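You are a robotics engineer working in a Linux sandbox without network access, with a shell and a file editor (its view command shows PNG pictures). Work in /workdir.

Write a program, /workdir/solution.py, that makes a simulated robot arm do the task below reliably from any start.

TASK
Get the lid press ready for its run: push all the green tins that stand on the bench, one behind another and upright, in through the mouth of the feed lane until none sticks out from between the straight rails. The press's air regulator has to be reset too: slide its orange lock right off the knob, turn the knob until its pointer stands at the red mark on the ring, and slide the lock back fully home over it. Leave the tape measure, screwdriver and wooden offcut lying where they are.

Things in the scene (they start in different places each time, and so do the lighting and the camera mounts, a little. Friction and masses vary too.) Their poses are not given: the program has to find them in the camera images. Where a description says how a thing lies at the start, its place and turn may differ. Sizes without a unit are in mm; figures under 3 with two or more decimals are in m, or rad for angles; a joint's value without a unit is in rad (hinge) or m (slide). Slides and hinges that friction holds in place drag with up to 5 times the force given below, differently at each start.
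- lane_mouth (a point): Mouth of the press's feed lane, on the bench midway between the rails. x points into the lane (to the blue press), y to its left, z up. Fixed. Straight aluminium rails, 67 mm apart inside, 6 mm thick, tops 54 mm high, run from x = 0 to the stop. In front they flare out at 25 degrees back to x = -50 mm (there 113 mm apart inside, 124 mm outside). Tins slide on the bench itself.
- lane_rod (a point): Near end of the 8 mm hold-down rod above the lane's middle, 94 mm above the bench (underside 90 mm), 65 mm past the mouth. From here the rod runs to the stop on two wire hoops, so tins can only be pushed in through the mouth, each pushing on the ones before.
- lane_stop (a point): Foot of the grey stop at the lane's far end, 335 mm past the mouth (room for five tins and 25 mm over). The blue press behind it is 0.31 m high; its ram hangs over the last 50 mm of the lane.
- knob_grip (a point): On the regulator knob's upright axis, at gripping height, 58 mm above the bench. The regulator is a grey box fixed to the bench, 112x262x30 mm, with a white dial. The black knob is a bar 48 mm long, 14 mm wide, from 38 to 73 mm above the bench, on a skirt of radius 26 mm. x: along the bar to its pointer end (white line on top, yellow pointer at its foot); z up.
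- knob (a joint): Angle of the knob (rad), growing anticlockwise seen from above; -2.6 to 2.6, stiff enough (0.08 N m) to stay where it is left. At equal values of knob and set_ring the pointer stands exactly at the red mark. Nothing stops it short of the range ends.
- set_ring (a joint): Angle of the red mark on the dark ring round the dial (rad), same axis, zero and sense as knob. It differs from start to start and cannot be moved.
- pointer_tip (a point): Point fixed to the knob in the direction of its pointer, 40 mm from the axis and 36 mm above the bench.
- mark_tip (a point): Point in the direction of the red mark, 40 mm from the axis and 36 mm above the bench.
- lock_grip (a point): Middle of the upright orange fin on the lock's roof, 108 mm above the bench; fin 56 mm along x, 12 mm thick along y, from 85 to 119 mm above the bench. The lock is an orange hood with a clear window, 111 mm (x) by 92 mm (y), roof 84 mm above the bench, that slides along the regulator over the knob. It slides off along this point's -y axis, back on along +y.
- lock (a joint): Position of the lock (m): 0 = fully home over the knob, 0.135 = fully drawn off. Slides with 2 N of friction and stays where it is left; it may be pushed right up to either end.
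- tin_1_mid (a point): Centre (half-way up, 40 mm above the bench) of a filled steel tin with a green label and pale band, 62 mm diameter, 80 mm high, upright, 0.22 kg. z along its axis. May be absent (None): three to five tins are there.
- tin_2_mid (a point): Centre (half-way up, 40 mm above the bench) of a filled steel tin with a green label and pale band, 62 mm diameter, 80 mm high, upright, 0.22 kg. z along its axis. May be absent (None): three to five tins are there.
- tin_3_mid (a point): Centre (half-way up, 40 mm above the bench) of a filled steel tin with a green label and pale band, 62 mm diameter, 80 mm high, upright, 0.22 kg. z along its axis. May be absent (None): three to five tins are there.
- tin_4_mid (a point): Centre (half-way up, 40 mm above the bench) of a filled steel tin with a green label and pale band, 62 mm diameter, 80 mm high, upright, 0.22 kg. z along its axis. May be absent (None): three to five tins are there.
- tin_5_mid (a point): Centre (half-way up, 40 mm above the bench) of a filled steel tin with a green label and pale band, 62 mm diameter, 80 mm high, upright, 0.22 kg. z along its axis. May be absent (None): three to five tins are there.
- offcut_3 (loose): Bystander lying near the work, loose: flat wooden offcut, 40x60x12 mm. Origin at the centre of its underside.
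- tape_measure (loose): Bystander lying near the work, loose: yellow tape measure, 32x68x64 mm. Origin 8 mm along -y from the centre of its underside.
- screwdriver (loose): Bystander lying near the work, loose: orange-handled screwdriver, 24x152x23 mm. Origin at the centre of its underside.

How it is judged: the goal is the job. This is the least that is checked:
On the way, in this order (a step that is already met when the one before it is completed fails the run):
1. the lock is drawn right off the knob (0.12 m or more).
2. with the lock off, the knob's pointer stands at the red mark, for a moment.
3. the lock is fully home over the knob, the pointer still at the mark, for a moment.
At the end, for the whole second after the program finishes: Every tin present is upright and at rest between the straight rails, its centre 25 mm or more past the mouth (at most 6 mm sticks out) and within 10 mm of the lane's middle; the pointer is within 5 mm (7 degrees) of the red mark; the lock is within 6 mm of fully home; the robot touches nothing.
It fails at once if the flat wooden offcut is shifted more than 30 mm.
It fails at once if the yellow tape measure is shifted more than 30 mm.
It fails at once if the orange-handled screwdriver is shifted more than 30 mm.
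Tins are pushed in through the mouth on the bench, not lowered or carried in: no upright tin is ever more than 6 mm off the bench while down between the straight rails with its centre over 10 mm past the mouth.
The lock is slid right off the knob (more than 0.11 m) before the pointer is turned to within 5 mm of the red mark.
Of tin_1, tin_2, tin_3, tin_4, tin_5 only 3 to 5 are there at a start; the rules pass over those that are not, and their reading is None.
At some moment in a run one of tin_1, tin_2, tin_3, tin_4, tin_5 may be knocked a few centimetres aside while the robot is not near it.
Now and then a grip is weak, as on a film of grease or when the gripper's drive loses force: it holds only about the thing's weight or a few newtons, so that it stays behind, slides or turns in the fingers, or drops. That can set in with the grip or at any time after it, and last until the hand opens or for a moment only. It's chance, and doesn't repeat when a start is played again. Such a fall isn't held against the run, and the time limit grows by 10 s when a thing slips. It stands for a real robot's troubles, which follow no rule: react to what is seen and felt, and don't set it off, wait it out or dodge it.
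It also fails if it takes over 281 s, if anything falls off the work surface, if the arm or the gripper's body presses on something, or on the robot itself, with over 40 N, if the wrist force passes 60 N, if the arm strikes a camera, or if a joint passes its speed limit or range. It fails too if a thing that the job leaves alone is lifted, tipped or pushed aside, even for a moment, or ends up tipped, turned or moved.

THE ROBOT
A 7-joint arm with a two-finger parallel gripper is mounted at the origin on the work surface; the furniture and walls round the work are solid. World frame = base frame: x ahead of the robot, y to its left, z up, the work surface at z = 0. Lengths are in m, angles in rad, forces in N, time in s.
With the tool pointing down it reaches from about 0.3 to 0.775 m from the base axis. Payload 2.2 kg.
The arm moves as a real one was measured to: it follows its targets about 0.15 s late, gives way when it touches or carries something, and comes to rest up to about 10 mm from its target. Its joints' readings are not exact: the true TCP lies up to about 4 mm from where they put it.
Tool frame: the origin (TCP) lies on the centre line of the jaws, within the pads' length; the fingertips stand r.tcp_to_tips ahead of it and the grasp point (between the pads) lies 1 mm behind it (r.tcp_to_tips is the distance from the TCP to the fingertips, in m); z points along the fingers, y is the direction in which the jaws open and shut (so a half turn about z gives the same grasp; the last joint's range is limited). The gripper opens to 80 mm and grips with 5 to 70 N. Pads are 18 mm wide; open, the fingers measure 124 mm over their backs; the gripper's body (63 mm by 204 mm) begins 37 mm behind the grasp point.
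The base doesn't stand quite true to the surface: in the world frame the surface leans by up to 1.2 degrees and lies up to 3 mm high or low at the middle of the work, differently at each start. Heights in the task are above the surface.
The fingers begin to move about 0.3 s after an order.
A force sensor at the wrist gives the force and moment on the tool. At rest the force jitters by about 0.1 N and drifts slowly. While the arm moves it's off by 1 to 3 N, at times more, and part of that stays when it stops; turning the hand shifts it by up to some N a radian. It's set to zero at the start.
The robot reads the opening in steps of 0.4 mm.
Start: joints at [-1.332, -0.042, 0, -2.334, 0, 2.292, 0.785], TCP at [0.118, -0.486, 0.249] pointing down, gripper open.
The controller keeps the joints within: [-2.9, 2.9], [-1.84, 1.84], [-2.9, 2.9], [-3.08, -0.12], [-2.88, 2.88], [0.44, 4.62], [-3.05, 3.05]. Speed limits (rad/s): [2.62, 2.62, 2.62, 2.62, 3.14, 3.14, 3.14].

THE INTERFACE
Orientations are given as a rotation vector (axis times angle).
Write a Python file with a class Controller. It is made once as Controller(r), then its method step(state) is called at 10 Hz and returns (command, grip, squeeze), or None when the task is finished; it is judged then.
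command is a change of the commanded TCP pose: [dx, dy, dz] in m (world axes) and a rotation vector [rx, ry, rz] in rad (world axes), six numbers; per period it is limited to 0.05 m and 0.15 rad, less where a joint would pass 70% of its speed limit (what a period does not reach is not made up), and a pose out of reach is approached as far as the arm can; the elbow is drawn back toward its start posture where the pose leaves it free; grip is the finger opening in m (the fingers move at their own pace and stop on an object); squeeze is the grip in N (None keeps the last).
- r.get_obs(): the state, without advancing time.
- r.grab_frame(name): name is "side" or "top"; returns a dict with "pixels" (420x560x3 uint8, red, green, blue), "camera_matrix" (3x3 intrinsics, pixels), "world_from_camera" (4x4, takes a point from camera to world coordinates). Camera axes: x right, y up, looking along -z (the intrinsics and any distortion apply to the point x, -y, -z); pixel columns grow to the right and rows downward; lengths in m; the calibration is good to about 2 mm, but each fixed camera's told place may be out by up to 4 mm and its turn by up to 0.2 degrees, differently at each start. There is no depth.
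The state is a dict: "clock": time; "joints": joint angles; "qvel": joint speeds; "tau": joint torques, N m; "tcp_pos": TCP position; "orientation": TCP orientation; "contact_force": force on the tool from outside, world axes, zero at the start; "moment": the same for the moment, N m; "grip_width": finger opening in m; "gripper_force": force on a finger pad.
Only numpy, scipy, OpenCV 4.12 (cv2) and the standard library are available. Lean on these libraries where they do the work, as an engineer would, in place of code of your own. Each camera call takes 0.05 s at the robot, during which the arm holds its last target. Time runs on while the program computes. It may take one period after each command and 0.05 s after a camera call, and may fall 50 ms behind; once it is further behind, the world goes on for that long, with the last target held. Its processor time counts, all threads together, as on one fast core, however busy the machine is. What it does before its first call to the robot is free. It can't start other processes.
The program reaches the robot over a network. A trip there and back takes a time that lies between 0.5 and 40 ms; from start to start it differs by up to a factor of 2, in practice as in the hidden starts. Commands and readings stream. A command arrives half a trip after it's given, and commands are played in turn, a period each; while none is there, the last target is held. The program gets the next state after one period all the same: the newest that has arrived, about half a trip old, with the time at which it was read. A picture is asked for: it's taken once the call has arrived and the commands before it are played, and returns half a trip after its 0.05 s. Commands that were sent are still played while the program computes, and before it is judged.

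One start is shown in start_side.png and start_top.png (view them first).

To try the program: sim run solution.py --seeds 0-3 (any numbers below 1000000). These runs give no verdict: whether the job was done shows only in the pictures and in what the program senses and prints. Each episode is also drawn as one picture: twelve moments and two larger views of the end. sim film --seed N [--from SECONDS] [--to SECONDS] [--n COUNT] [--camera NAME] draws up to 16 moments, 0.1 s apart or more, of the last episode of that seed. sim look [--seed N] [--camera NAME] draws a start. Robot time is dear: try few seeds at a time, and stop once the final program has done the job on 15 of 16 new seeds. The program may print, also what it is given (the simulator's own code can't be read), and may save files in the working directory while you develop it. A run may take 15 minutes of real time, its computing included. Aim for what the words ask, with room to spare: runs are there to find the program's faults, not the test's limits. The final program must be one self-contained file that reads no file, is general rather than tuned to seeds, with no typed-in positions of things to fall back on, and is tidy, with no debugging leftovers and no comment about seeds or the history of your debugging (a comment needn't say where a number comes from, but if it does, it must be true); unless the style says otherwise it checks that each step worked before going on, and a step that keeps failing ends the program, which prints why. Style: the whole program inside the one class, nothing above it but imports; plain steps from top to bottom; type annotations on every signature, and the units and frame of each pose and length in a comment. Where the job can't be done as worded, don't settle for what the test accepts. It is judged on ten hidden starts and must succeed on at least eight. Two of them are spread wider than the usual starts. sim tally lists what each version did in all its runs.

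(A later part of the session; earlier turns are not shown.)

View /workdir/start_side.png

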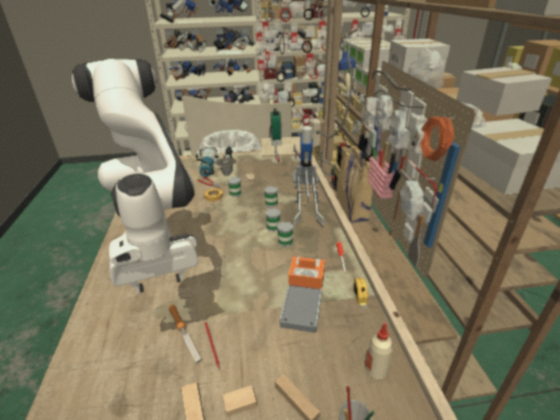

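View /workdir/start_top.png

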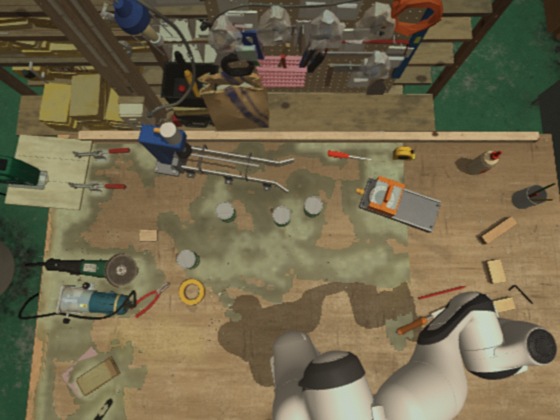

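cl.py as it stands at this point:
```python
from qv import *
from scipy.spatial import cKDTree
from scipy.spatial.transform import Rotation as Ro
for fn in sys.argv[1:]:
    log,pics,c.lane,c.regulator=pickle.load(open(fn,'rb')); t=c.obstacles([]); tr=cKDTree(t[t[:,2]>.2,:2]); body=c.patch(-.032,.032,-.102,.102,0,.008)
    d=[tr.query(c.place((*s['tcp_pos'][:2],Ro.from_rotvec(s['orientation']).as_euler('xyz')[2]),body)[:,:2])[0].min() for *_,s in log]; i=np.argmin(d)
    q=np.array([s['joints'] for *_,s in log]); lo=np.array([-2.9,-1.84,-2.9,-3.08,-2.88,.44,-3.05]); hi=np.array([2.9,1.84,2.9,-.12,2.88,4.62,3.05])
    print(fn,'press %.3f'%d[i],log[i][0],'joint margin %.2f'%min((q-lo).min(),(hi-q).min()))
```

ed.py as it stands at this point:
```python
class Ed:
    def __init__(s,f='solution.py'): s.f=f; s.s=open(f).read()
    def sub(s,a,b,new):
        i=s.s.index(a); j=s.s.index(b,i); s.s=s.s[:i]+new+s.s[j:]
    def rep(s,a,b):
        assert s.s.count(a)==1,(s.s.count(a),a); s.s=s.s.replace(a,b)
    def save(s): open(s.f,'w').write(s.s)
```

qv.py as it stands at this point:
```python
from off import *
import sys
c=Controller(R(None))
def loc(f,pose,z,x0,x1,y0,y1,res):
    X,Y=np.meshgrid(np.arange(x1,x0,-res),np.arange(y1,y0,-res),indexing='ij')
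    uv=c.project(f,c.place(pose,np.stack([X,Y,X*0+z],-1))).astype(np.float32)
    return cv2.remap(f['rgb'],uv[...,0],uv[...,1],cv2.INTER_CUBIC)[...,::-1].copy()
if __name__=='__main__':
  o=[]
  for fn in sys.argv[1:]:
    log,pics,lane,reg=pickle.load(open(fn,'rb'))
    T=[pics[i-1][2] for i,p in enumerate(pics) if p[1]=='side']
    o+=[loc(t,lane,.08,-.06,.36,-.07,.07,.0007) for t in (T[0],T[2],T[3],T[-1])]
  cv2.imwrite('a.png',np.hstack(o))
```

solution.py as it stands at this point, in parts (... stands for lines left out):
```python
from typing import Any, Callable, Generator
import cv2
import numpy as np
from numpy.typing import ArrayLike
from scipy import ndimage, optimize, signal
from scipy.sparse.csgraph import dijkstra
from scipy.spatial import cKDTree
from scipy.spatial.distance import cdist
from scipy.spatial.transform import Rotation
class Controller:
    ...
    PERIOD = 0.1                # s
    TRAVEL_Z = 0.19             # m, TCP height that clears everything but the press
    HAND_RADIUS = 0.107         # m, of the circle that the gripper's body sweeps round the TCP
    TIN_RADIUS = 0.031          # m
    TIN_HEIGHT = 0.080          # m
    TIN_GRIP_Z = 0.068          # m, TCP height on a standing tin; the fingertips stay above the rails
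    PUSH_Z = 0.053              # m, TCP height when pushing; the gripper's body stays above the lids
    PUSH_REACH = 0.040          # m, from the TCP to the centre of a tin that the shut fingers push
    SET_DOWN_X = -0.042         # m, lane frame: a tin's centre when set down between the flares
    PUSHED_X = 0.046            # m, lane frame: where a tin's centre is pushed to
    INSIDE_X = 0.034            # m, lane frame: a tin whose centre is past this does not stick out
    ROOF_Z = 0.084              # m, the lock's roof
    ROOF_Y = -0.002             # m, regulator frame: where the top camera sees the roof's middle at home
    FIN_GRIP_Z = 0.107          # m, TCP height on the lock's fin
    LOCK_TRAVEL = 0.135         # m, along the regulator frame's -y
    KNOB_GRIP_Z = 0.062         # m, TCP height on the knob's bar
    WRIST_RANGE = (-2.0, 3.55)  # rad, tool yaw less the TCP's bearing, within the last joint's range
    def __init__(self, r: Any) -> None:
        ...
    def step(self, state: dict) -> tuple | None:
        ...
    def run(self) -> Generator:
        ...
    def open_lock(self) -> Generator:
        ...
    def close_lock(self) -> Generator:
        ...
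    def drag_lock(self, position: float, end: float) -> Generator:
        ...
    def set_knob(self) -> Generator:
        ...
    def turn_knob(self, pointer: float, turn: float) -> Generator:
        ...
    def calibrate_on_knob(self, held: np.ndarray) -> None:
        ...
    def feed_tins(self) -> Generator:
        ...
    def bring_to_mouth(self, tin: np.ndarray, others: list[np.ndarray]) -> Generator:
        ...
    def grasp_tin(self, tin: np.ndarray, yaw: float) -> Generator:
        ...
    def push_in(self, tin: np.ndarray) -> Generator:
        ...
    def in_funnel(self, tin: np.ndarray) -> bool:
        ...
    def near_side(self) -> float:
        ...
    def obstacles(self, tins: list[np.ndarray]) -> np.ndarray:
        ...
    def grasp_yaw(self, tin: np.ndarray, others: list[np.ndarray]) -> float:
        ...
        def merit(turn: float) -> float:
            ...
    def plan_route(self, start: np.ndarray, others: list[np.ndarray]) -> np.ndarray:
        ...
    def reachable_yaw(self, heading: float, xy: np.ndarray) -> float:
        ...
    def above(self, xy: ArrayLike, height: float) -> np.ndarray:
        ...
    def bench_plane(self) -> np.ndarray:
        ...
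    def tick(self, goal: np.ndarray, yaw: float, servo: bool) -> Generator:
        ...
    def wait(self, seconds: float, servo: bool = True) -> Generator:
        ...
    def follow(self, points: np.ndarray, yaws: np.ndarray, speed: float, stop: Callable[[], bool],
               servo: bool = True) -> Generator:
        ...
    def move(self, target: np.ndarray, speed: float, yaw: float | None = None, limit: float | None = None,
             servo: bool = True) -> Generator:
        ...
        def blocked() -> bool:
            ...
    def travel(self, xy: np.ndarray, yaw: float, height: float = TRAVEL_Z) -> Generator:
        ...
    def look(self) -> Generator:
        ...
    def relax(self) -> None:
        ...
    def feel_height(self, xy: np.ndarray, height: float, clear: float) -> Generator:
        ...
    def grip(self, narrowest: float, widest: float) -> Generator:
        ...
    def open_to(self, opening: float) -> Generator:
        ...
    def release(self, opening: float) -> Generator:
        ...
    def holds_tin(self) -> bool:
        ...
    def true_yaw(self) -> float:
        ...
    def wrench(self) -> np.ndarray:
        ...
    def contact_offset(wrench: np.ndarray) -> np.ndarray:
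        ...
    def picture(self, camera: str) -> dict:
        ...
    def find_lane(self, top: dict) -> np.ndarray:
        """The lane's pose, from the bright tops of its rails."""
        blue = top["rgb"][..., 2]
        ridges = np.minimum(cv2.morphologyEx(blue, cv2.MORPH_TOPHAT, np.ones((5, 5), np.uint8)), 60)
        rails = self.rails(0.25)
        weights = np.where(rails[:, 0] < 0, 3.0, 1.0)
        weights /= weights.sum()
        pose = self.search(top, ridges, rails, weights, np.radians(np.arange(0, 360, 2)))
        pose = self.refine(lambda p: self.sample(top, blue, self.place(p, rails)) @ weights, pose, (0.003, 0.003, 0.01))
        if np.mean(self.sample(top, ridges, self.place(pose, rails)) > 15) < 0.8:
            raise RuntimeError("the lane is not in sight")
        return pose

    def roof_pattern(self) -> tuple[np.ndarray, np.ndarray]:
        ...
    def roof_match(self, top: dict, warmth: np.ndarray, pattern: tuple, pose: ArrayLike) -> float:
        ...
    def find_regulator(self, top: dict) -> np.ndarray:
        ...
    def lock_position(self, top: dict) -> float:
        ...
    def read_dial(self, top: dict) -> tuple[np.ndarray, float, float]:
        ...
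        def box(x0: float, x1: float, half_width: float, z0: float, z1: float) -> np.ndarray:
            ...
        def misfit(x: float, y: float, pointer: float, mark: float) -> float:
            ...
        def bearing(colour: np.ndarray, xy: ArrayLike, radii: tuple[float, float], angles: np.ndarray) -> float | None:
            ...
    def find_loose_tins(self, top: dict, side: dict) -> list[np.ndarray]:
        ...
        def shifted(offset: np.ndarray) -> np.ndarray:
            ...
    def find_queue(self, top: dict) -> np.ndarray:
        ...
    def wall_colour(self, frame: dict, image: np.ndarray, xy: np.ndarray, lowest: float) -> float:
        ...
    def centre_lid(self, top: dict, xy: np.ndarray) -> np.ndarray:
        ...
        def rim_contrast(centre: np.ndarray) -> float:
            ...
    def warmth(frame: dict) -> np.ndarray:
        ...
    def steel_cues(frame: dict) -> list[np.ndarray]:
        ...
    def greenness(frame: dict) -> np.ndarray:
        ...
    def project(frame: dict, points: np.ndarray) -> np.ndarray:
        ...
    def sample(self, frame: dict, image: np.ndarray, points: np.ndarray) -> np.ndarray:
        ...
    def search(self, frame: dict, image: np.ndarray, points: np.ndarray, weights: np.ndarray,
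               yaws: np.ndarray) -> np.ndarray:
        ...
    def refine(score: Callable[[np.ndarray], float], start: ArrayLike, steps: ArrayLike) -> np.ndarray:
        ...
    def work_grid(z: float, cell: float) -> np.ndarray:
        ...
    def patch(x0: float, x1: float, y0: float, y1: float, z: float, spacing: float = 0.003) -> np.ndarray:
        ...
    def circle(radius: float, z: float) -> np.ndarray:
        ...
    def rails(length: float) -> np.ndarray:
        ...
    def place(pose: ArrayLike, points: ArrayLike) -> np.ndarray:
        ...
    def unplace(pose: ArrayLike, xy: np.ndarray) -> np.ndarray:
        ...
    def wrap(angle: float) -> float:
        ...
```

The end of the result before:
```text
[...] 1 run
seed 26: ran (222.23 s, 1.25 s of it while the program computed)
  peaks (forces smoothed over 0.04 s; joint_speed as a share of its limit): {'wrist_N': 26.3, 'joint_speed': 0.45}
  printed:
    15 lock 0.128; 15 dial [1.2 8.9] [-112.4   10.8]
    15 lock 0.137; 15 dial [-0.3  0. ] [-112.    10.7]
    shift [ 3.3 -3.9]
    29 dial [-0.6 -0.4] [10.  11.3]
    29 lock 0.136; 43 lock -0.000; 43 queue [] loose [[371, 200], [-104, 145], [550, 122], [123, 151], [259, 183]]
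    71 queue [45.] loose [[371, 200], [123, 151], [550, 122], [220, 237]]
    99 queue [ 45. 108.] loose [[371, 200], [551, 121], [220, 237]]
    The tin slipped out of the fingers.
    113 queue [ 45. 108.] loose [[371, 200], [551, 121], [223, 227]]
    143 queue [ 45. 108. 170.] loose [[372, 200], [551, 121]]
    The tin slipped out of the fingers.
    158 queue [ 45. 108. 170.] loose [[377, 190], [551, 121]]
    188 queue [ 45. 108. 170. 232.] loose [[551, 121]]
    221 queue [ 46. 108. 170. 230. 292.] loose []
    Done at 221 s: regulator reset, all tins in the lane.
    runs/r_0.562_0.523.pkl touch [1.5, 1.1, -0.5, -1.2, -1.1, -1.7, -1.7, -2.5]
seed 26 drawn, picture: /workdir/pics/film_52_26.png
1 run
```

```bash
cd /workdir; cat >> cl.py <<'E'
    c.touches=[p for p in pics][-1][3]; out=[]
    for i in range(1,len(log)):
        a,b=log[i-1][0].split(':')[0],log[i][0].split(':')[0]; s=log[i][3]
        h=lambda s:round((s['tcp_pos'][2]-c.above(s['tcp_pos'][:2],0)[2])*1e3,1)
        if a=='grip' and b=='bring_to_mouth': g=h(s)
        if a=='bring_to_mouth' and b=='release': out.append((float(g),float(h(s)),(c.unplace(c.lane,s['tcp_pos'][:2])*1e3).round().tolist()))
    print('   grip z, set z, at',out)
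    F={}
    for i,(t,_,_,s) in enumerate(log):
        t=t.split(':')[0]; F[t]=max(F.get(t,0),round(float(np.linalg.norm(s['contact_force']))))
    print('  ',F)
E
python3 cl.py runs/*.pkl; sim film --seed 9 --from 53 --to 70 --n 16
```

```text
runs/r_0.562_0.523.pkl press 0.023 travel:431 joint margin 0.24
   grip z, set z, at [(68.8, 68.7, [-42.0, -1.0]), (70.9, 72.0, [-42.0, -0.0]), (70.4, 71.0, [-42.0, -1.0]), (71.0, 71.7, [-42.0, -1.0]), (69.7, 70.2, [-42.0, 0.0])]
   {'travel': 5, 'feel_height': 3, 'drag_lock': 22, 'grip': 11, 'release': 25, 'open_to': 5, 'turn_knob': 9, 'grasp_tin': 17, 'bring_to_mouth': 5, 'push_in': 4, '': 1}
runs/r_0.594_0.493.pkl press 0.034 travel:431 joint margin 0.30
   grip z, set z, at [(69.4, 71.3, [-42.0, -1.0]), (70.0, 71.8, [-42.0, 1.0]), (70.8, 71.6, [-42.0, -1.0])]
   {'travel': 6, 'feel_height': 5, 'drag_lock': 23, 'grip': 21, 'release': 28, 'open_to': 5, 'turn_knob': 7, 'grasp_tin': 11, 'bring_to_mouth': 6, 'push_in': 6, '': 2}
runs/r_0.637_0.582.pkl press 0.076 bring_to_mouth:218 joint margin 0.31
   grip z, set z, at [(70.4, 70.8, [-42.0, -1.0]), (70.3, 71.5, [-42.0, 0.0]), (70.2, 71.9, [-42.0, -0.0]), (70.4, 71.5, [-42.0, -0.0])]
   {'travel': 7, 'feel_height': 5, 'drag_lock': 24, 'grip': 17, 'release': 27, 'open_to': 6, 'turn_knob': 10, 'grasp_tin': 15, 'bring_to_mouth': 6, 'push_in': 6, '': 2}
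runs/r_0.645_0.533.pkl press 0.054 bring_to_mouth:218 joint margin 0.32
   grip z, set z, at [(70.2, 69.5, [-42.0, -1.0]), (70.8, 71.1, [-42.0, -1.0]), (70.6, 70.7, [-42.0, -1.0]), (70.6, 70.6, [-42.0, -0.0])]
   {'travel': 6, 'feel_height': 4, 'drag_lock': 22, 'grip': 23, 'release': 27, 'open_to': 7, 'turn_knob': 8, 'grasp_tin': 13, 'bring_to_mouth': 6, 'push_in': 4, '': 0}
picture: /workdir/pics/part_1_9.png
```

View /workdir/pics/part_1_9.png

```bash
cd /workdir; cat -n solution.py | sed -n 1,500p
```

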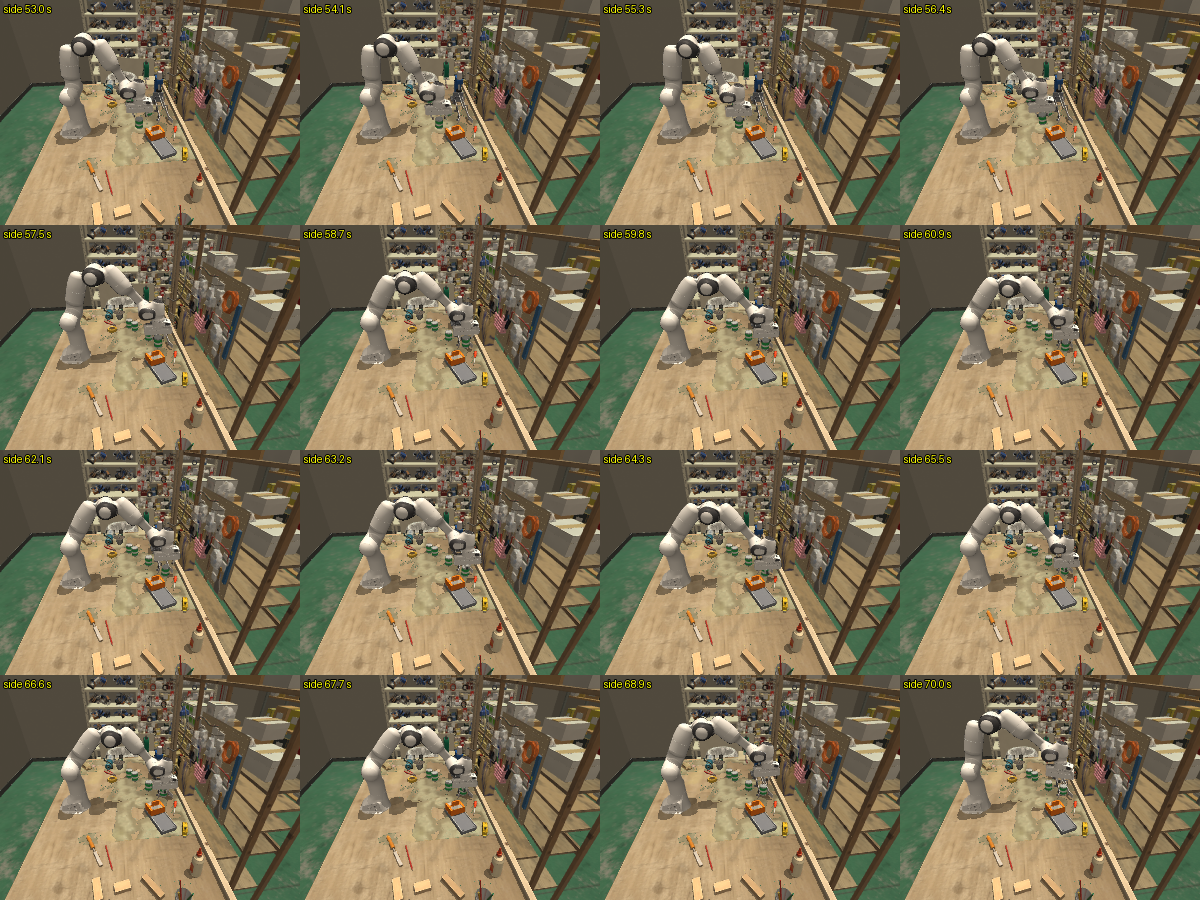

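```text
     1	from typing import Any, Callable, Generator
     2	
     3	import cv2
     4	import numpy as np
     5	from numpy.typing import ArrayLike
     6	from scipy import ndimage, optimize, signal
     7	from scipy.sparse.csgraph import dijkstra
     8	from scipy.spatial import cKDTree
     9	from scipy.spatial.distance import cdist
    10	from scipy.spatial.transform import Rotation
    11	
    12	
    13	class Controller:
    14	    """Resets the press's regulator, then feeds the tins into its lane.
    15	
    16	    Units are m, rad, N and s. A "pose" is a frame lying on the bench: (x, y, yaw) in the world frame.
    17	    Heights are above the bench unless called "world". The tool always points down; its yaw is the
    18	    world heading of its x axis, so the jaws open across that heading.
    19	    Lane frame: origin at the mouth, x into the lane, y to its left.
    20	    Regulator frame: origin on the knob's axis, x to the middle of the scale; the lock opens along -y.
    21	    Steps are generators: each yields one command a period and returns its result.
    22	    """
    23	
    24	    PERIOD = 0.1                # s
    25	    TRAVEL_Z = 0.19             # m, TCP height that clears everything but the press
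    26	    HAND_RADIUS = 0.107         # m, of the circle that the gripper's body sweeps round the TCP
    27	
    28	    TIN_RADIUS = 0.031          # m
    29	    TIN_HEIGHT = 0.080          # m
    30	    TIN_GRIP_Z = 0.068          # m, TCP height on a standing tin; the fingertips stay above the rails
    31	    PUSH_Z = 0.053              # m, TCP height when pushing; the gripper's body stays above the lids
    32	    PUSH_REACH = 0.040          # m, from the TCP to the centre of a tin that the shut fingers push
    33	    SET_DOWN_X = -0.042         # m, lane frame: a tin's centre when set down between the flares
    34	    PUSHED_X = 0.046            # m, lane frame: where a tin's centre is pushed to
    35	    INSIDE_X = 0.034            # m, lane frame: a tin whose centre is past this does not stick out
    36	
    37	    ROOF_Z = 0.084              # m, the lock's roof
    38	    ROOF_Y = -0.002             # m, regulator frame: where the top camera sees the roof's middle at home
    39	    FIN_GRIP_Z = 0.107          # m, TCP height on the lock's fin
    40	    LOCK_TRAVEL = 0.135         # m, along the regulator frame's -y
    41	    KNOB_GRIP_Z = 0.062         # m, TCP height on the knob's bar
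    42	
    43	    WRIST_RANGE = (-2.0, 3.55)  # rad, tool yaw less the TCP's bearing, within the last joint's range
    44	
    45	    def __init__(self, r: Any) -> None:
    46	        self.r = r
    47	        self.state = r.get_obs()
    48	        self.sent_pos = np.array(self.state["tcp_pos"])                # m, world: last commanded TCP
    49	        self.sent_rot = Rotation.from_rotvec(self.state["orientation"])
    50	        self.goal = self.sent_pos.copy()                               # m, world: where the TCP should be
    51	        self.yaw = float(self.sent_rot.as_euler("xyz")[2])             # rad, world: the tool's wanted yaw
    52	        self.trail = [self.goal] * 6                                   # m, world: the latest goals
    53	        self.bias = np.zeros(3)                                        # m, world: offsets the arm's friction
    54	        self.opening, self.squeeze = 0.08, 50.0                        # m, N
    55	        self.view_pos, self.view_yaw = self.goal, self.yaw             # the start pose hides none of the work
    56	        self.touches: list[tuple[float, float, float]] = []            # m, world: felt points of the bench
    57	        self.camera_shift = np.zeros(2)                                # m, world: felt place less seen place
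    58	        self.lane = np.zeros(3)                                        # pose, set by run()
    59	        self.regulator = np.zeros(3)                                   # pose, set by run()
    60	        self.steps = self.run()
    61	
    62	    def step(self, state: dict) -> tuple | None:
    63	        self.state = state
    64	        try:
    65	            return next(self.steps, None)
    66	        except RuntimeError as reason:
    67	            print(f"Stopped at {state['clock']:.0f} s: {reason}")
    68	            return None
    69	
    70	    # ------------------------------------------------------------------ the job
    71	
    72	    def run(self) -> Generator:
    73	        top = self.picture("top")
    74	        self.lane = self.find_lane(top)
    75	        self.regulator = self.find_regulator(top)
    76	        yield from self.open_lock()
    77	        yield from self.set_knob()
    78	        yield from self.close_lock()
    79	        self.lane = self.find_lane(self.picture("top"))                # again, with what the knob has taught
    80	        yield from self.feed_tins()
    81	        print(f"Done at {self.state['clock']:.0f} s: regulator reset, all tins in the lane.")
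    82	
    83	    def open_lock(self) -> Generator:
    84	        """Draw the lock off until the top camera sees it at the far end of its travel."""
    85	        position = 0.0              # m
    86	        for _ in range(4):
    87	            yield from self.drag_lock(position, self.LOCK_TRAVEL)
    88	            top = yield from self.look()
    89	            if self.lock_position(top) > 0.105:     # the bare dial shows where the lock's home is
    90	                self.regulator[:2] = self.read_dial(top)[0]
    91	            position = self.lock_position(top)
    92	            if position > self.LOCK_TRAVEL - 0.008:
    93	                return
    94	            print(f"The lock is drawn off by only {position:.3f} m.")
    95	        raise RuntimeError("the lock does not slide off")
    96	
    97	    def close_lock(self) -> Generator:
    98	        """Slide the lock back until the top camera sees it at home."""
    99	        position = self.lock_position(self.picture("top"))             # m
   100	        for _ in range(4):
   101	            yield from self.drag_lock(position, 0.0)
   102	            position = self.lock_position((yield from self.look()))
   103	            if position < 0.003:
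   104	                return
   105	            print(f"The lock is still {position:.3f} m from home.")
   106	        raise RuntimeError("the lock does not slide home")
   107	
   108	    def drag_lock(self, position: float, end: float) -> Generator:
   109	        """Grip the fin and drag the lock until it is felt to stop; position, end: lock positions, m."""
   110	        fin = self.place(self.regulator, (0, -position, 0))[:2]        # m, world
   111	        self.opening = 0.05
   112	        yield from self.travel(fin, self.reachable_yaw(self.regulator[2], fin))
   113	        if self.touches:
   114	            yield from self.move(self.above(fin, 0.145), 0.12)
   115	            if (yield from self.move(self.above(fin, self.FIN_GRIP_Z), 0.05, limit=6)):
   116	                return
   117	        elif (yield from self.feel_height(fin, self.ROOF_Z, clear=0.145)):
   118	            yield from self.move(self.above(fin, self.FIN_GRIP_Z + 0.003), 0.06, servo=False)
   119	        else:
   120	            return
   121	        if not (yield from self.grip(0.008, 0.017)):
   122	            yield from self.release(0.05)
   123	            return
   124	        self.relax()
   125	        yield from self.wait(0.3, servo=False)
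   126	        beyond = end + np.copysign(0.04, end - 0.5 * self.LOCK_TRAVEL)  # m, lets the soft arm load the stop
   127	        slide = self.place((0, 0, self.regulator[2]), (0, position - beyond, 0))   # m, world
   128	        target = self.above(self.goal[:2] + slide[:2], self.FIN_GRIP_Z)
   129	        yield from self.move(target, 0.04, limit=22, servo=False)
   130	        yield from self.release(0.05)
   131	
   132	    def set_knob(self) -> Generator:
   133	        """Turn the knob until the top camera sees its pointer at the red mark."""
   134	        _, pointer, mark = self.read_dial(self.picture("top"))
   135	        for tolerance in (0.055, 0.055, 0.08, 0.08, 0.08):             # rad; the camera reads to about 0.035
   136	            yield from self.turn_knob(pointer, mark - pointer)
   137	            self.regulator[:2], pointer, mark = self.read_dial((yield from self.look()))
   138	            if abs(mark - pointer) < tolerance:
   139	                return
   140	            print(f"The pointer is {np.degrees(pointer - mark):.1f} degrees from the mark.")
   141	        raise RuntimeError("the pointer does not come to the red mark")
   142	
   143	    def turn_knob(self, pointer: float, turn: float) -> Generator:
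   144	        """Grip the bar at the knob's angle, pointer (rad), and turn it by turn (rad) or as far as the wrist can."""
   145	        axis = self.regulator[:2].copy()                               # m, world
   146	        low, high = np.arctan2(axis[1], axis[0]) + np.array(self.WRIST_RANGE)
   147	        starts = self.regulator[2] + pointer + np.pi * np.arange(-4, 4)
   148	        start = min(starts[(starts > low) & (starts < high)], key=lambda a: abs(a + turn / 2 - (low + high) / 2))
   149	        finish = float(np.clip(start + turn, low, high))
   150	        self.opening = 0.05
   151	        yield from self.travel(axis, start)
   152	        yield from self.move(self.above(axis, 0.11), 0.15)
   153	        if (yield from self.move(self.above(axis, self.KNOB_GRIP_Z), 0.04, limit=6)):
   154	            return
   155	        if (yield from self.grip(0.010, 0.019)):
   156	            self.relax()
   157	            held = []
   158	            for command in self.move(self.goal, 0.05, yaw=finish, servo=False):
   159	                if self.state["grip_width"] < 0.0155:
   160	                    held.append((*self.state["tcp_pos"][:2], self.true_yaw()))
   161	                yield command
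   162	            for _ in range(3):      # the wrist yields to the knob's drag
   163	                yield from self.wait(0.4, servo=False)
   164	                short = np.clip(self.wrap(finish - self.true_yaw()), -0.05, 0.05)
   165	                if abs(short) < 0.006:
   166	                    break
   167	                yield from self.move(self.goal, 0.05, yaw=self.yaw + short, servo=False)
   168	            if len(held) > 8:
   169	                self.calibrate_on_knob(np.array(held))
   170	        yield from self.release(0.05)
   171	
   172	    def calibrate_on_knob(self, held: np.ndarray) -> None:
   173	        """Shift the top camera toward where the knob's axis was felt, midway between the jaws at every yaw.
   174	
   175	        held: rows of the TCP's world x, y (m) and yaw (rad) while it turned the knob.
   176	        """
   177	        across = np.column_stack([-np.sin(held[:, 2]), np.cos(held[:, 2])])
   178	        offsets = np.sum(across * (held[:, :2] - self.regulator[:2]), axis=1)
   179	        felt = np.linalg.solve(across.T @ across + 0.02 * len(held) * np.eye(2), across.T @ offsets)
   180	        shift = 0.7 * np.clip(felt, -0.012, 0.012)      # the rest is taken as the arm's own error at this spot
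   181	        self.camera_shift += shift
   182	        self.regulator[:2] += shift
   183	
   184	    def feed_tins(self) -> Generator:
   185	        """Look, bring the nearest tin to the mouth and push it in, until all are seen inside."""
   186	        top = self.picture("top")
   187	        total, fed, setbacks = 0, -1, 0
   188	        while setbacks < 6:
   189	            queue = self.find_queue(top)                               # m, lane x of each tin, nearest first
   190	            loose = self.find_loose_tins(top, self.picture("side"))    # m, world (x, y)
   191	            total = total or len(queue) + len(loose)
   192	            setbacks += sum(queue > self.INSIDE_X) <= fed
   193	            fed = sum(queue > self.INSIDE_X)
   194	            at_mouth = [tin for tin in loose if self.in_funnel(tin)]
   195	            if at_mouth:
   196	                yield from self.push_in(self.unplace(self.lane, at_mouth[0]))
   197	            elif len(queue) and queue[0] < self.INSIDE_X:
   198	                yield from self.push_in(np.array([queue[0], 0.0]))
   199	            elif loose:
   200	                gate = self.place(self.lane, (-0.10, 0, 0))[:2]        # m, world: every tin passes here
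   201	                loose.sort(key=lambda tin: np.linalg.norm(tin - gate))
   202	                if (yield from self.bring_to_mouth(loose[0], loose[1:])):
   203	                    yield from self.push_in(np.array([self.SET_DOWN_X, 0.0]))
   204	            elif fed >= max(total, 3):
   205	                return
   206	            top = yield from self.look()
   207	        raise RuntimeError(f"only {fed} of {total} tins are in the lane; the rest cannot be found upright or fed")
   208	
   209	    def bring_to_mouth(self, tin: np.ndarray, others: list[np.ndarray]) -> Generator:
   210	        """Stand a tin between the flares; tin, others: world (x, y), m. Returns whether it stands there."""
   211	        if not (yield from self.grasp_tin(tin, self.grasp_yaw(tin, others))):
   212	            return False
   213	        route = self.plan_route(self.goal[:2], others)
   214	        points = np.array([self.above((x, y), self.TIN_GRIP_Z + lift) for x, y, lift in route])
   215	        yield from self.move(points[0], 0.10)
   216	        turn = self.reachable_yaw(self.lane[2], route[-1]) - self.yaw  # rad, made on the way's second half
   217	        yaws = self.yaw + turn * np.maximum(np.linspace(-1, 1, len(route)), 0)
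   218	        stopped = yield from self.follow(points, yaws, 0.13, lambda: not self.holds_tin())
   219	        if not stopped:
   220	            yield from self.wait(0.3)
   221	            yield from self.move(self.above(route[-1, :2], self.TIN_GRIP_Z + 0.015), 0.07, limit=6)
   222	        if self.holds_tin():
   223	            yield from self.move(self.above(self.goal[:2], self.TIN_GRIP_Z - 0.012), 0.025, limit=4.5)
   224	        if stopped or not self.holds_tin():
   225	            print("The tin slipped out of the fingers.")
   226	            self.opening = 0.08
   227	            return False
   228	        yield from self.release(0.077)
   229	        return True
   230	
   231	    def grasp_tin(self, tin: np.ndarray, yaw: float) -> Generator:
   232	        """Feel for the lid, then grip the tin by its top; tin: world (x, y), m. Returns whether it is held."""
   233	        self.opening = 0.02
   234	        yield from self.travel(tin, yaw)
   235	        if not (yield from self.feel_height(tin, self.TIN_HEIGHT, clear=self.TIN_HEIGHT + 0.036)):
   236	            print("The tin is not where it was seen.")
   237	            return False
   238	        across = np.array([-np.sin(yaw), np.cos(yaw)])                 # world direction of the jaws
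   239	        for _ in range(3):          # no servo: the offset found on the way down to the lid holds again
< truncated lines 240-267 >
...f.PUSH_Z), 0.06, limit=6)):
   268	            print("There is no room behind the tin.")
   269	            return
   270	        yield from self.move(self.above(end, self.PUSH_Z), 0.045, limit=25)
   271	        ahead = np.array([np.cos(self.lane[2]), np.sin(self.lane[2]), 0])
   272	        for _ in range(3):          # the arm yields to the tins' drag
   273	            yield from self.wait(0.4, servo=False)
   274	            short = (end - self.state["tcp_pos"][:2]) @ ahead[:2]      # m
   275	            if short < 0.002 or -self.state["contact_force"] @ ahead > 22:
   276	                break
   277	            yield from self.move(self.goal + min(short, 0.012) * ahead, 0.04, limit=12, servo=False)
   278	        self.relax()
   279	        yield from self.move(self.goal - 0.02 * ahead, 0.08, servo=False)
   280	
   281	    # ------------------------------------------------------------------ planning
   282	
   283	    def in_funnel(self, tin: np.ndarray) -> bool:
   284	        """Whether a push along the lane would feed this tin; tin: world (x, y), m."""
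   285	        x, y = self.unplace(self.lane, tin)
   286	        return bool(-0.075 < x < 0.04 and abs(y) < 0.02)
   287	
   288	    def near_side(self) -> float:
   289	        """The sign of lane y on the robot's side of the lane."""
   290	        return float(np.sign(self.unplace(self.lane, np.zeros(2))[1]))
   291	
   292	    def obstacles(self, tins: list[np.ndarray]) -> np.ndarray:
   293	        """World (x, y) and height, m, of points on top of the fixtures and of these tins (world x, y)."""
   294	        lane = [self.rails(0.335),
   295	                self.patch(0.065, 0.28, -0.045, 0.045, 0.105, 0.01),       # rod and hoops
   296	                self.patch(0.28, 0.48, -0.05, 0.05, 0.31, 0.01)]           # press
   297	        regulator = [self.patch(-0.056, 0.056, -0.196, 0.066, 0.036, 0.01),
   298	                     self.patch(-0.01, 0.01, 0.066, 0.096, 0.03, 0.01),    # air inlet
   299	                     self.patch(-0.056, 0.056, -0.046, 0.046, self.ROOF_Z, 0.01),
   300	                     self.patch(-0.028, 0.028, -0.006, 0.006, 0.119, 0.01)]
   301	        return np.vstack([self.place(self.lane, np.vstack(lane)), self.place(self.regulator, np.vstack(regulator)),
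   302	                          *(self.circle(self.TIN_RADIUS, self.TIN_HEIGHT) + (*tin, 0) for tin in tins)])
   303	
   304	    def grasp_yaw(self, tin: np.ndarray, others: list[np.ndarray]) -> float:
   305	        """The tool yaw nearest the lane's that leaves room for the hand; tin, others: world (x, y), m."""
   306	        things = self.obstacles(others)
   307	        low, tall = (cKDTree(things[things[:, 2] > z, :2]) for z in (0.05, 0.09))
   308	        fingers = self.patch(-0.01, 0.01, -0.06, 0.06, 0, 0.01)        # m, round the TCP, x along the yaw
   309	        body = self.patch(-0.032, 0.032, -0.102, 0.102, 0, 0.01)
   310	
   311	        def merit(turn: float) -> float:
   312	            pose = (*tin, self.lane[2] + turn)
   313	            room = min(low.query(self.place(pose, fingers)[:, :2])[0].min(),
   314	                       tall.query(self.place(pose, body)[:, :2])[0].min(), 0.03)
   315	            return room - 0.003 * abs(turn)
   316	
   317	        return self.reachable_yaw(self.lane[2], tin) + max(np.radians(np.arange(-90, 91, 10)), key=merit)
   318	
   319	    def plan_route(self, start: np.ndarray, others: list[np.ndarray]) -> np.ndarray:
   320	        """The way from start (world x, y) into the flares: rows of world (x, y) and the tin's lift, m.
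   321	
   322	        The tin goes low, so that it lands upright if it is dropped: round things where there is room,
   323	        over them where there is none.
   324	        """
   325	        end = self.place(self.lane, (self.SET_DOWN_X, 0, 0))[:2]
   326	        things = self.obstacles(others)
   327	        (x0, y0), (x1, y1) = np.minimum(start, end) - 0.13, np.maximum(start, end) + 0.13
   328	        nodes = np.vstack([start, end, self.patch(x0, x1, y0, y1, 0, 0.008)[:, :2]])
   329	        room = cKDTree(things[:, :2]).query(nodes)[0] - self.TIN_RADIUS
   330	        hand_room = cKDTree(things[things[:, 2] > 0.2, :2]).query(nodes)[0] - self.HAND_RADIUS
   331	        toll = 1 + (np.maximum(0.035 - room, 0) / 0.01) ** 2 + (np.maximum(0.035 - hand_room, 0) / 0.01) ** 2
   332	        tree = cKDTree(nodes)
   333	        graph = tree.sparse_distance_matrix(tree, 0.019, output_type="coo_matrix")
   334	        graph.data *= toll[graph.row] + toll[graph.col]
   335	        onward = dijkstra(graph, indices=1, return_predecessors=True)[1]
   336	        way = [0]
   337	        while way[-1] != 1:
   338	            way.append(onward[way[-1]])
   339	        along = np.linspace(0, len(way) - 1, 4 * len(way))
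   340	        route = np.column_stack([np.interp(along, range(len(way)), column) for column in nodes[way].T])
   341	        route = ndimage.gaussian_filter1d(np.pad(route, ((8, 8), (0, 0)), "edge"), 3, axis=0, mode="nearest")
   342	        under = cdist(route, things[:, :2]) < self.TIN_RADIUS + 0.011
   343	        needed = np.maximum((under * things[:, 2]).max(axis=1) + 0.018, 0.038)
   344	        return np.column_stack([route, (needed - 1.2 * cdist(route, route)).max(axis=1)])
   345	
   346	    def reachable_yaw(self, heading: float, xy: np.ndarray) -> float:
   347	        """heading (rad, world) or its reverse, whichever suits the wrist at world point xy (m)."""
   348	        middle = np.arctan2(xy[1], xy[0]) + np.mean(self.WRIST_RANGE)
   349	        return float(middle + self.wrap(2 * (heading - middle)) / 2)
   350	
   351	    def above(self, xy: ArrayLike, height: float) -> np.ndarray:
   352	        """The world point, m, at this height over the bench at world (x, y)."""
   353	        return np.array([xy[0], xy[1], self.bench_plane() @ (xy[0], xy[1], 1) + height])
   354	
   355	    def bench_plane(self) -> np.ndarray:
   356	        """(a, b, c) with the bench at world z = a x + b y + c, m: through the touches, as level as they allow."""
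   357	        if not self.touches:
   358	            return np.zeros(3)
   359	        centre = np.mean(self.touches, axis=0)
   360	        spread, rise = np.hsplit(np.array(self.touches) - centre, [2])
   361	        slope = np.linalg.solve(spread.T @ spread + 0.01 * np.eye(2), spread.T @ rise[:, 0])
   362	        return np.append(slope, centre[2] - slope @ centre[:2])
   363	
   364	    # ------------------------------------------------------------------ motion
   365	
   366	    def tick(self, goal: np.ndarray, yaw: float, servo: bool) -> Generator:
   367	        """One period's command toward goal (m, world) and yaw (rad); servo: integrate the position error."""
   368	        self.goal, self.yaw = goal, yaw
   369	        self.trail = self.trail[1:] + [goal]
   370	        motion = self.trail[-1] - self.trail[0]
   371	        distance = np.linalg.norm(motion)
   372	        if servo and distance < 0.06 and motion[2] <= 0.5 * distance:  # friction flips while the arm rises
   373	            error = self.trail[-4] - self.state["tcp_pos"]
   374	            if distance > 0.001:    # along the motion the error is mostly lag
   375	                error -= motion * (error @ motion) / distance ** 2
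   376	            self.bias = np.clip(self.bias + 0.25 * error, -0.012, 0.012)
   377	        pos, rot = goal + self.bias, Rotation.from_euler("xz", (np.pi, yaw))
   378	        command = np.concatenate([pos - self.sent_pos, (rot * self.sent_rot.inv()).as_rotvec()])
   379	        self.sent_pos, self.sent_rot = pos, rot
   380	        yield command, self.opening, self.squeeze
   381	
   382	    def wait(self, seconds: float, servo: bool = True) -> Generator:
   383	        for _ in range(round(seconds / self.PERIOD)):
   384	            yield from self.tick(self.goal, self.yaw, servo)
   385	
   386	    def follow(self, points: np.ndarray, yaws: np.ndarray, speed: float, stop: Callable[[], bool],
   387	               servo: bool = True) -> Generator:
   388	        """Run through world points (m) and yaws (rad) at up to speed (m/s). Returns whether stop() ended it."""
   389	        legs = np.maximum(np.linalg.norm(np.diff(points, axis=0), axis=1) / speed, np.abs(np.diff(yaws)) / 1.0)
   390	        times = np.concatenate([[0], np.cumsum(legs + 1e-9)])
   391	        ramp = np.ones(2 + int(10 * speed) + 3 * bool(np.ptp(yaws) > 0.3))     # periods to gather speed
   392	        pace = np.convolve(np.ones(int(times[-1] / self.PERIOD) + 1), ramp)
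   393	        for time in times[-1] * np.cumsum(pace) / pace.sum():
   394	            goal = np.array([np.interp(time, times, column) for column in points.T])
   395	            yield from self.tick(goal, float(np.interp(time, times, yaws)), servo)
   396	            if stop():
   397	                return True
   398	        return False
   399	
   400	    def move(self, target: np.ndarray, speed: float, yaw: float | None = None, limit: float | None = None,
   401	             servo: bool = True) -> Generator:
   402	        """Go straight to target (m, world). Returns whether a force of limit (N) against the move ended it."""
   403	        heading = (target - self.goal) / (np.linalg.norm(target - self.goal) + 1e-9)
   404	        before = self.wrench()[:3]
   405	
   406	        def blocked() -> bool:
   407	            return limit is not None and (before - self.wrench()[:3]) @ heading > limit
   408	
   409	        yaws = np.array([self.yaw, self.yaw if yaw is None else yaw])
   410	        if not (yield from self.follow(np.array([self.goal, target]), yaws, speed, blocked, servo)):
   411	            for _ in range(0 if limit is None else 3):      # the arm is still catching up
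   412	                if not blocked():
   413	                    yield from self.tick(self.goal, self.yaw, servo)
   414	        return blocked()
   415	
   416	    def travel(self, xy: np.ndarray, yaw: float, height: float = TRAVEL_Z) -> Generator:
   417	        """Rise, then swing round the base to this height over world (x, y), m, and this yaw, rad."""
   418	        if self.goal[2] < self.TRAVEL_Z - 0.02:
   419	            self.relax()
   420	            yield from self.move(self.above(self.goal[:2], self.TRAVEL_Z), 0.2)
   421	        start, end = self.goal, self.above(xy, height)
   422	        bend = (start + end) / 2
   423	        bend[:2] *= max(1.0, 0.48 / np.linalg.norm(bend[:2]))          # keeps the hand away from the base
   424	        u = np.linspace(0, 1, 30)
   425	        points = np.outer((1 - u) ** 2, start) + np.outer(2 * u * (1 - u), bend) + np.outer(u ** 2, end)
   426	        x, y = self.unplace(self.lane, points[:, :2]).T
   427	        too_near = np.maximum(np.interp(x, (0.08, 0.18), (0, self.HAND_RADIUS + 0.08)) - self.near_side() * y, 0)
   428	        points += np.outer(too_near * (x > 0.08), self.place((0, 0, self.lane[2]), (0, self.near_side(), 0)))
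   429	        yaws = self.yaw + np.pad(u, 1, "edge") * (yaw - self.yaw)      # the hand turns only well clear of the press
   430	        before = self.wrench()[:3]
   431	        if (yield from self.follow(np.vstack([start, points, end]), yaws, 0.42,
   432	                                   lambda: np.linalg.norm(self.wrench()[:3] - before) > 30)):
   433	            raise RuntimeError("the hand ran into something")
   434	
   435	    def look(self) -> Generator:
   436	        """Take the arm out of the cameras' way. Returns the top camera's picture."""
   437	        yield from self.travel(self.view_pos[:2], self.view_yaw, self.view_pos[2])
   438	        return self.picture("top")
   439	
   440	    def relax(self) -> None:
   441	        """Make the TCP's present place its goal, so that it stops pressing on what it touches."""
   442	        self.goal = np.array(self.state["tcp_pos"])
   443	        self.trail = [self.goal] * len(self.trail)
   444	        self.bias = np.zeros(3)
   445	
   446	    def feel_height(self, xy: np.ndarray, height: float, clear: float) -> Generator:
   447	        """Touch a top face of known height at world (x, y), m, to learn the bench's level there.
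   448	
   449	        clear: TCP height, m, down to which the way is free. Returns whether the face was there.
   450	        """
   451	        tips = self.r.tcp_to_tips
   452	        yield from self.move(self.above(xy, clear), 0.12)
   453	        if not (yield from self.move(self.above(xy, height + tips - 0.022), 0.03, limit=4)):
   454	            return False
   455	        level = self.state["tcp_pos"][2] - tips - height               # m, world z of the bench
   456	        self.goal = np.append(self.goal[:2], self.state["tcp_pos"][2])
   457	        if abs(level - self.above(xy, 0)[2]) > 0.018:
   458	            return False
   459	        self.touches.append((xy[0], xy[1], level))
   460	        return True
   461	
   462	    def grip(self, narrowest: float, widest: float) -> Generator:
   463	        """Shut the fingers. Returns whether they stopped between these openings, m."""
   464	        self.opening = 0.0
   465	        yield from self.wait(0.5, servo=False)
   466	        for _ in range(15):
   467	            width = self.state["grip_width"]
   468	            yield from self.wait(self.PERIOD, servo=False)
   469	            if abs(self.state["grip_width"] - width) < 0.0005:
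   470	                break
   471	        return narrowest < self.state["grip_width"] < widest
   472	
   473	    def open_to(self, opening: float) -> Generator:
   474	        """Open the fingers to this width, m."""
   475	        self.opening = opening
   476	        for _ in range(20):
   477	            yield from self.wait(self.PERIOD, servo=False)
   478	            if self.state["grip_width"] > opening - 0.003:
   479	                return
   480	
   481	    def release(self, opening: float) -> Generator:
   482	        """Take the load off what is held, then open the fingers to this width, m."""
   483	        self.relax()
   484	        yield from self.tick(self.goal, self.yaw + self.wrap(self.true_yaw() - self.yaw), servo=False)
   485	        yield from self.wait(0.2, servo=False)
   486	        yield from self.open_to(opening)
   487	
   488	    def holds_tin(self) -> bool:
   489	        return self.state["grip_width"] > 0.054
   490	
   491	    def true_yaw(self) -> float:
   492	        """The tool's measured yaw, rad, world."""
   493	        return float(Rotation.from_rotvec(self.state["orientation"]).as_euler("xyz")[2])
   494	
   495	    def wrench(self) -> np.ndarray:
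   496	        """Force (N) and moment (N m) at the wrist sensor, world axes."""
   497	        return np.concatenate([self.state["contact_force"], self.state["moment"]])
   498	
   499	    @staticmethod
   500	    def contact_offset(wrench: np.ndarray) -> np.ndarray:
```

```bash
cd /workdir; python3 - <<'E'
from ed import Ed
e=Ed()
e.rep("height + tips - 0.022)","height + tips - 0.028)"); e.rep("[2]) > 0.018","[2]) > 0.02")
e.rep("error, -0.012, 0.012)","error, -0.016, 0.016)")
e.rep("> 15) < 0.8","> 15) < 0.65")
e.rep("setbacks < 6","setbacks < 8")
e.rep("""        for _ in range(4):
            yield from self.drag_lock(position, 0.0)""","""        for tolerance in (0.003, 0.003, 0.004, 0.004):                 # m; the camera reads to about 0.002
            yield from self.drag_lock(position, 0.0)""")
e.rep("if position < 0.003:","if position < tolerance:")
e.rep("""            if abs(mark - pointer) < tolerance:
""","""            if abs(mark - pointer) < tolerance:
                print(f"Knob set to within {abs(np.degrees(pointer - mark)):.1f} degrees of the mark.")
""")
e.rep("""            if position < tolerance:
""","""            if position < tolerance:
                print(f"Lock home to within {abs(position) * 1000:.1f} mm.")
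""")
e.rep("""max(total, 3):
""","""max(total, 3):
                print(f"All {fed} tins are in, the last one's centre {queue[0] * 1000:.0f} mm past the mouth.")
""")
e.rep('''print(f"Done at {self.state['clock']:.0f} s: regulator reset, all tins in the lane.")''','''print(f"Done at {self.state['clock']:.0f} s.")''')
e.rep("""            setbacks += sum(queue > self.INSIDE_X) <= fed
            fed = sum(queue > self.INSIDE_X)
""","""            fed_before, fed = fed, int(sum(queue > self.INSIDE_X))
            if fed <= fed_before:
                setbacks += 1
""")
e.save()
E
cat > inj.py <<'E'

_Dev = Controller
class Controller(_Dev):
    nb=0; npush=0
    def bring_to_mouth(s,tin,others):
        s.nb+=1; u=np.array([np.cos(s.lane[2]),np.sin(s.lane[2])]); v=np.array([-u[1],u[0]])
        if s.nb==1: tin=tin+.013*v
        if s.nb==2: tin=tin-.018*v
        if s.nb==3: tin=tin+.013*u
        ok=yield from super().bring_to_mouth(tin,others)
        return ok and s.nb!=1
    def push_in(s,t):
        s.npush+=1; s.PUSHED_X={2:.018,4:-.008}.get(s.npush,.046)
        yield from super().push_in(t)
E
cat solution.py devtail.py inj.py > dev.py; sim run dev.py --seeds 10-10 & sim run dev.py --seeds 15-15; wait
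cat > by.py <<'E'
from qv import *
o=[]
for fn in sys.argv[1:]:
    log,pics,lane,reg=pickle.load(open(fn,'rb')); T=[p[2]['rgb'] for p in pics if p[1]=='top']
    if log[-1][3]['clock']<120: continue
    d=np.abs(T[0].astype(int)-T[-1]).max(2); im=(T[0][...,::-1]*.6).astype(np.uint8); im[d>14]=(255,0,255); o.append(im[110:320,100:500])
o+=[o[0]*0]*(-len(o)%4); cv2.imwrite('a.png',np.vstack([np.hstack(o[i:i+4]) for i in range(0,len(o),4)]))
E
python3 by.py runs/*.pkl old/*.pkl
```

View /workdir/a.png

```text
seed 10: ran (167.9 s, 0.99 s of it while the program computed)
  peaks (forces smoothed over 0.04 s; joint_speed as a share of its limit): {'wrist_N': 25.99, 'joint_speed': 0.42}
  printed:
    16 lock 0.128; 16 dial [0.7 8.2] [-69.7  34.5]
    16 lock 0.136; 16 dial [ 0.1 -0.1] [-69.7  34.6]
    shift [ 1.2 -3.9]
    30 dial [ 0.4 -0.2] [33.5 35. ]
    Knob set to within 1.5 degrees of the mark.
    30 lock 0.136; 44 lock 0.002; Lock home to within 1.5 mm.
    44 queue [] loose [[-104, 119], [310, 234], [-233, 109]]
    A finger came down on the lid.
    A finger came down on the lid.
    67 queue [] loose [[308, 234], [-233, 109], [-50, -1]]
    extra push [-0.04976553 -0.00109477]
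    82 queue [42.] loose [[308, 234], [-233, 109]]
    A finger came down on the lid.
    109 queue [14. 76.] loose [[308, 235]]
    extra push [0.01354742 0.        ]
    123 queue [ 41. 104.] loose [[308, 234]]
    152 queue [-12.  50. 112.] loose [[-12, 0]]
    extra push [-1.18415154e-02  5.65981212e-05]
    166 queue [ 41. 104. 166.] loose []
    All 3 tins are in, the last one's centre 41 mm past the mouth.
    Done at 166 s.
    runs/r_0.646_0.571.pkl touch [-1.0, 2.6, 1.5, 6.9]
seed 10 drawn, picture: /workdir/pics/film_57_10.png
1 run
seed 15: ran (166.49 s, 1.21 s of it while the program computed)
  peaks (forces smoothed over 0.04 s; joint_speed as a share of its limit): {'wrist_N': 23.91, 'joint_speed': 0.29}
  printed:
    16 lock 0.130; 16 dial [2.7 6.5] [-71.3  30.7]
    16 lock 0.136; 16 dial [-0.4  0. ] [-70.6  30.5]
    shift [ 0.7 -3.9]
    29 dial [-0.2  0. ] [30.6 30.6]
    Knob set to within 0.0 degrees of the mark.
    29 lock 0.136; 43 lock 0.001; Lock home to within 1.0 mm.
    43 queue [] loose [[-264, 48], [70, 279], [183, 196]]
    A finger came down on the lid.
    A finger came down on the lid.
    66 queue [] loose [[181, 197], [-42, 2], [69, 280]]
    extra push [-0.04170901  0.00208913]
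    81 queue [44.] loose [[181, 197], [69, 280]]
    A finger came down on the lid.
    110 queue [15. 76.] loose [[181, 197]]
    extra push [0.01460631 0.        ]
    124 queue [ 44. 106.] loose [[181, 197]]
    151 queue [-11.  52. 112.] loose [[-11, 3]]
    extra push [-0.01144467  0.0031882 ]
    165 queue [ 42. 104. 168.] loose []
    All 3 tins are in, the last one's centre 42 mm past the mouth.
    Done at 165 s.
    runs/r_0.638_0.506.pkl touch [-7.9, -3.9, 0.6, 3.3]
seed 15 drawn, picture: /workdir/pics/film_56_15.png
1 run
```

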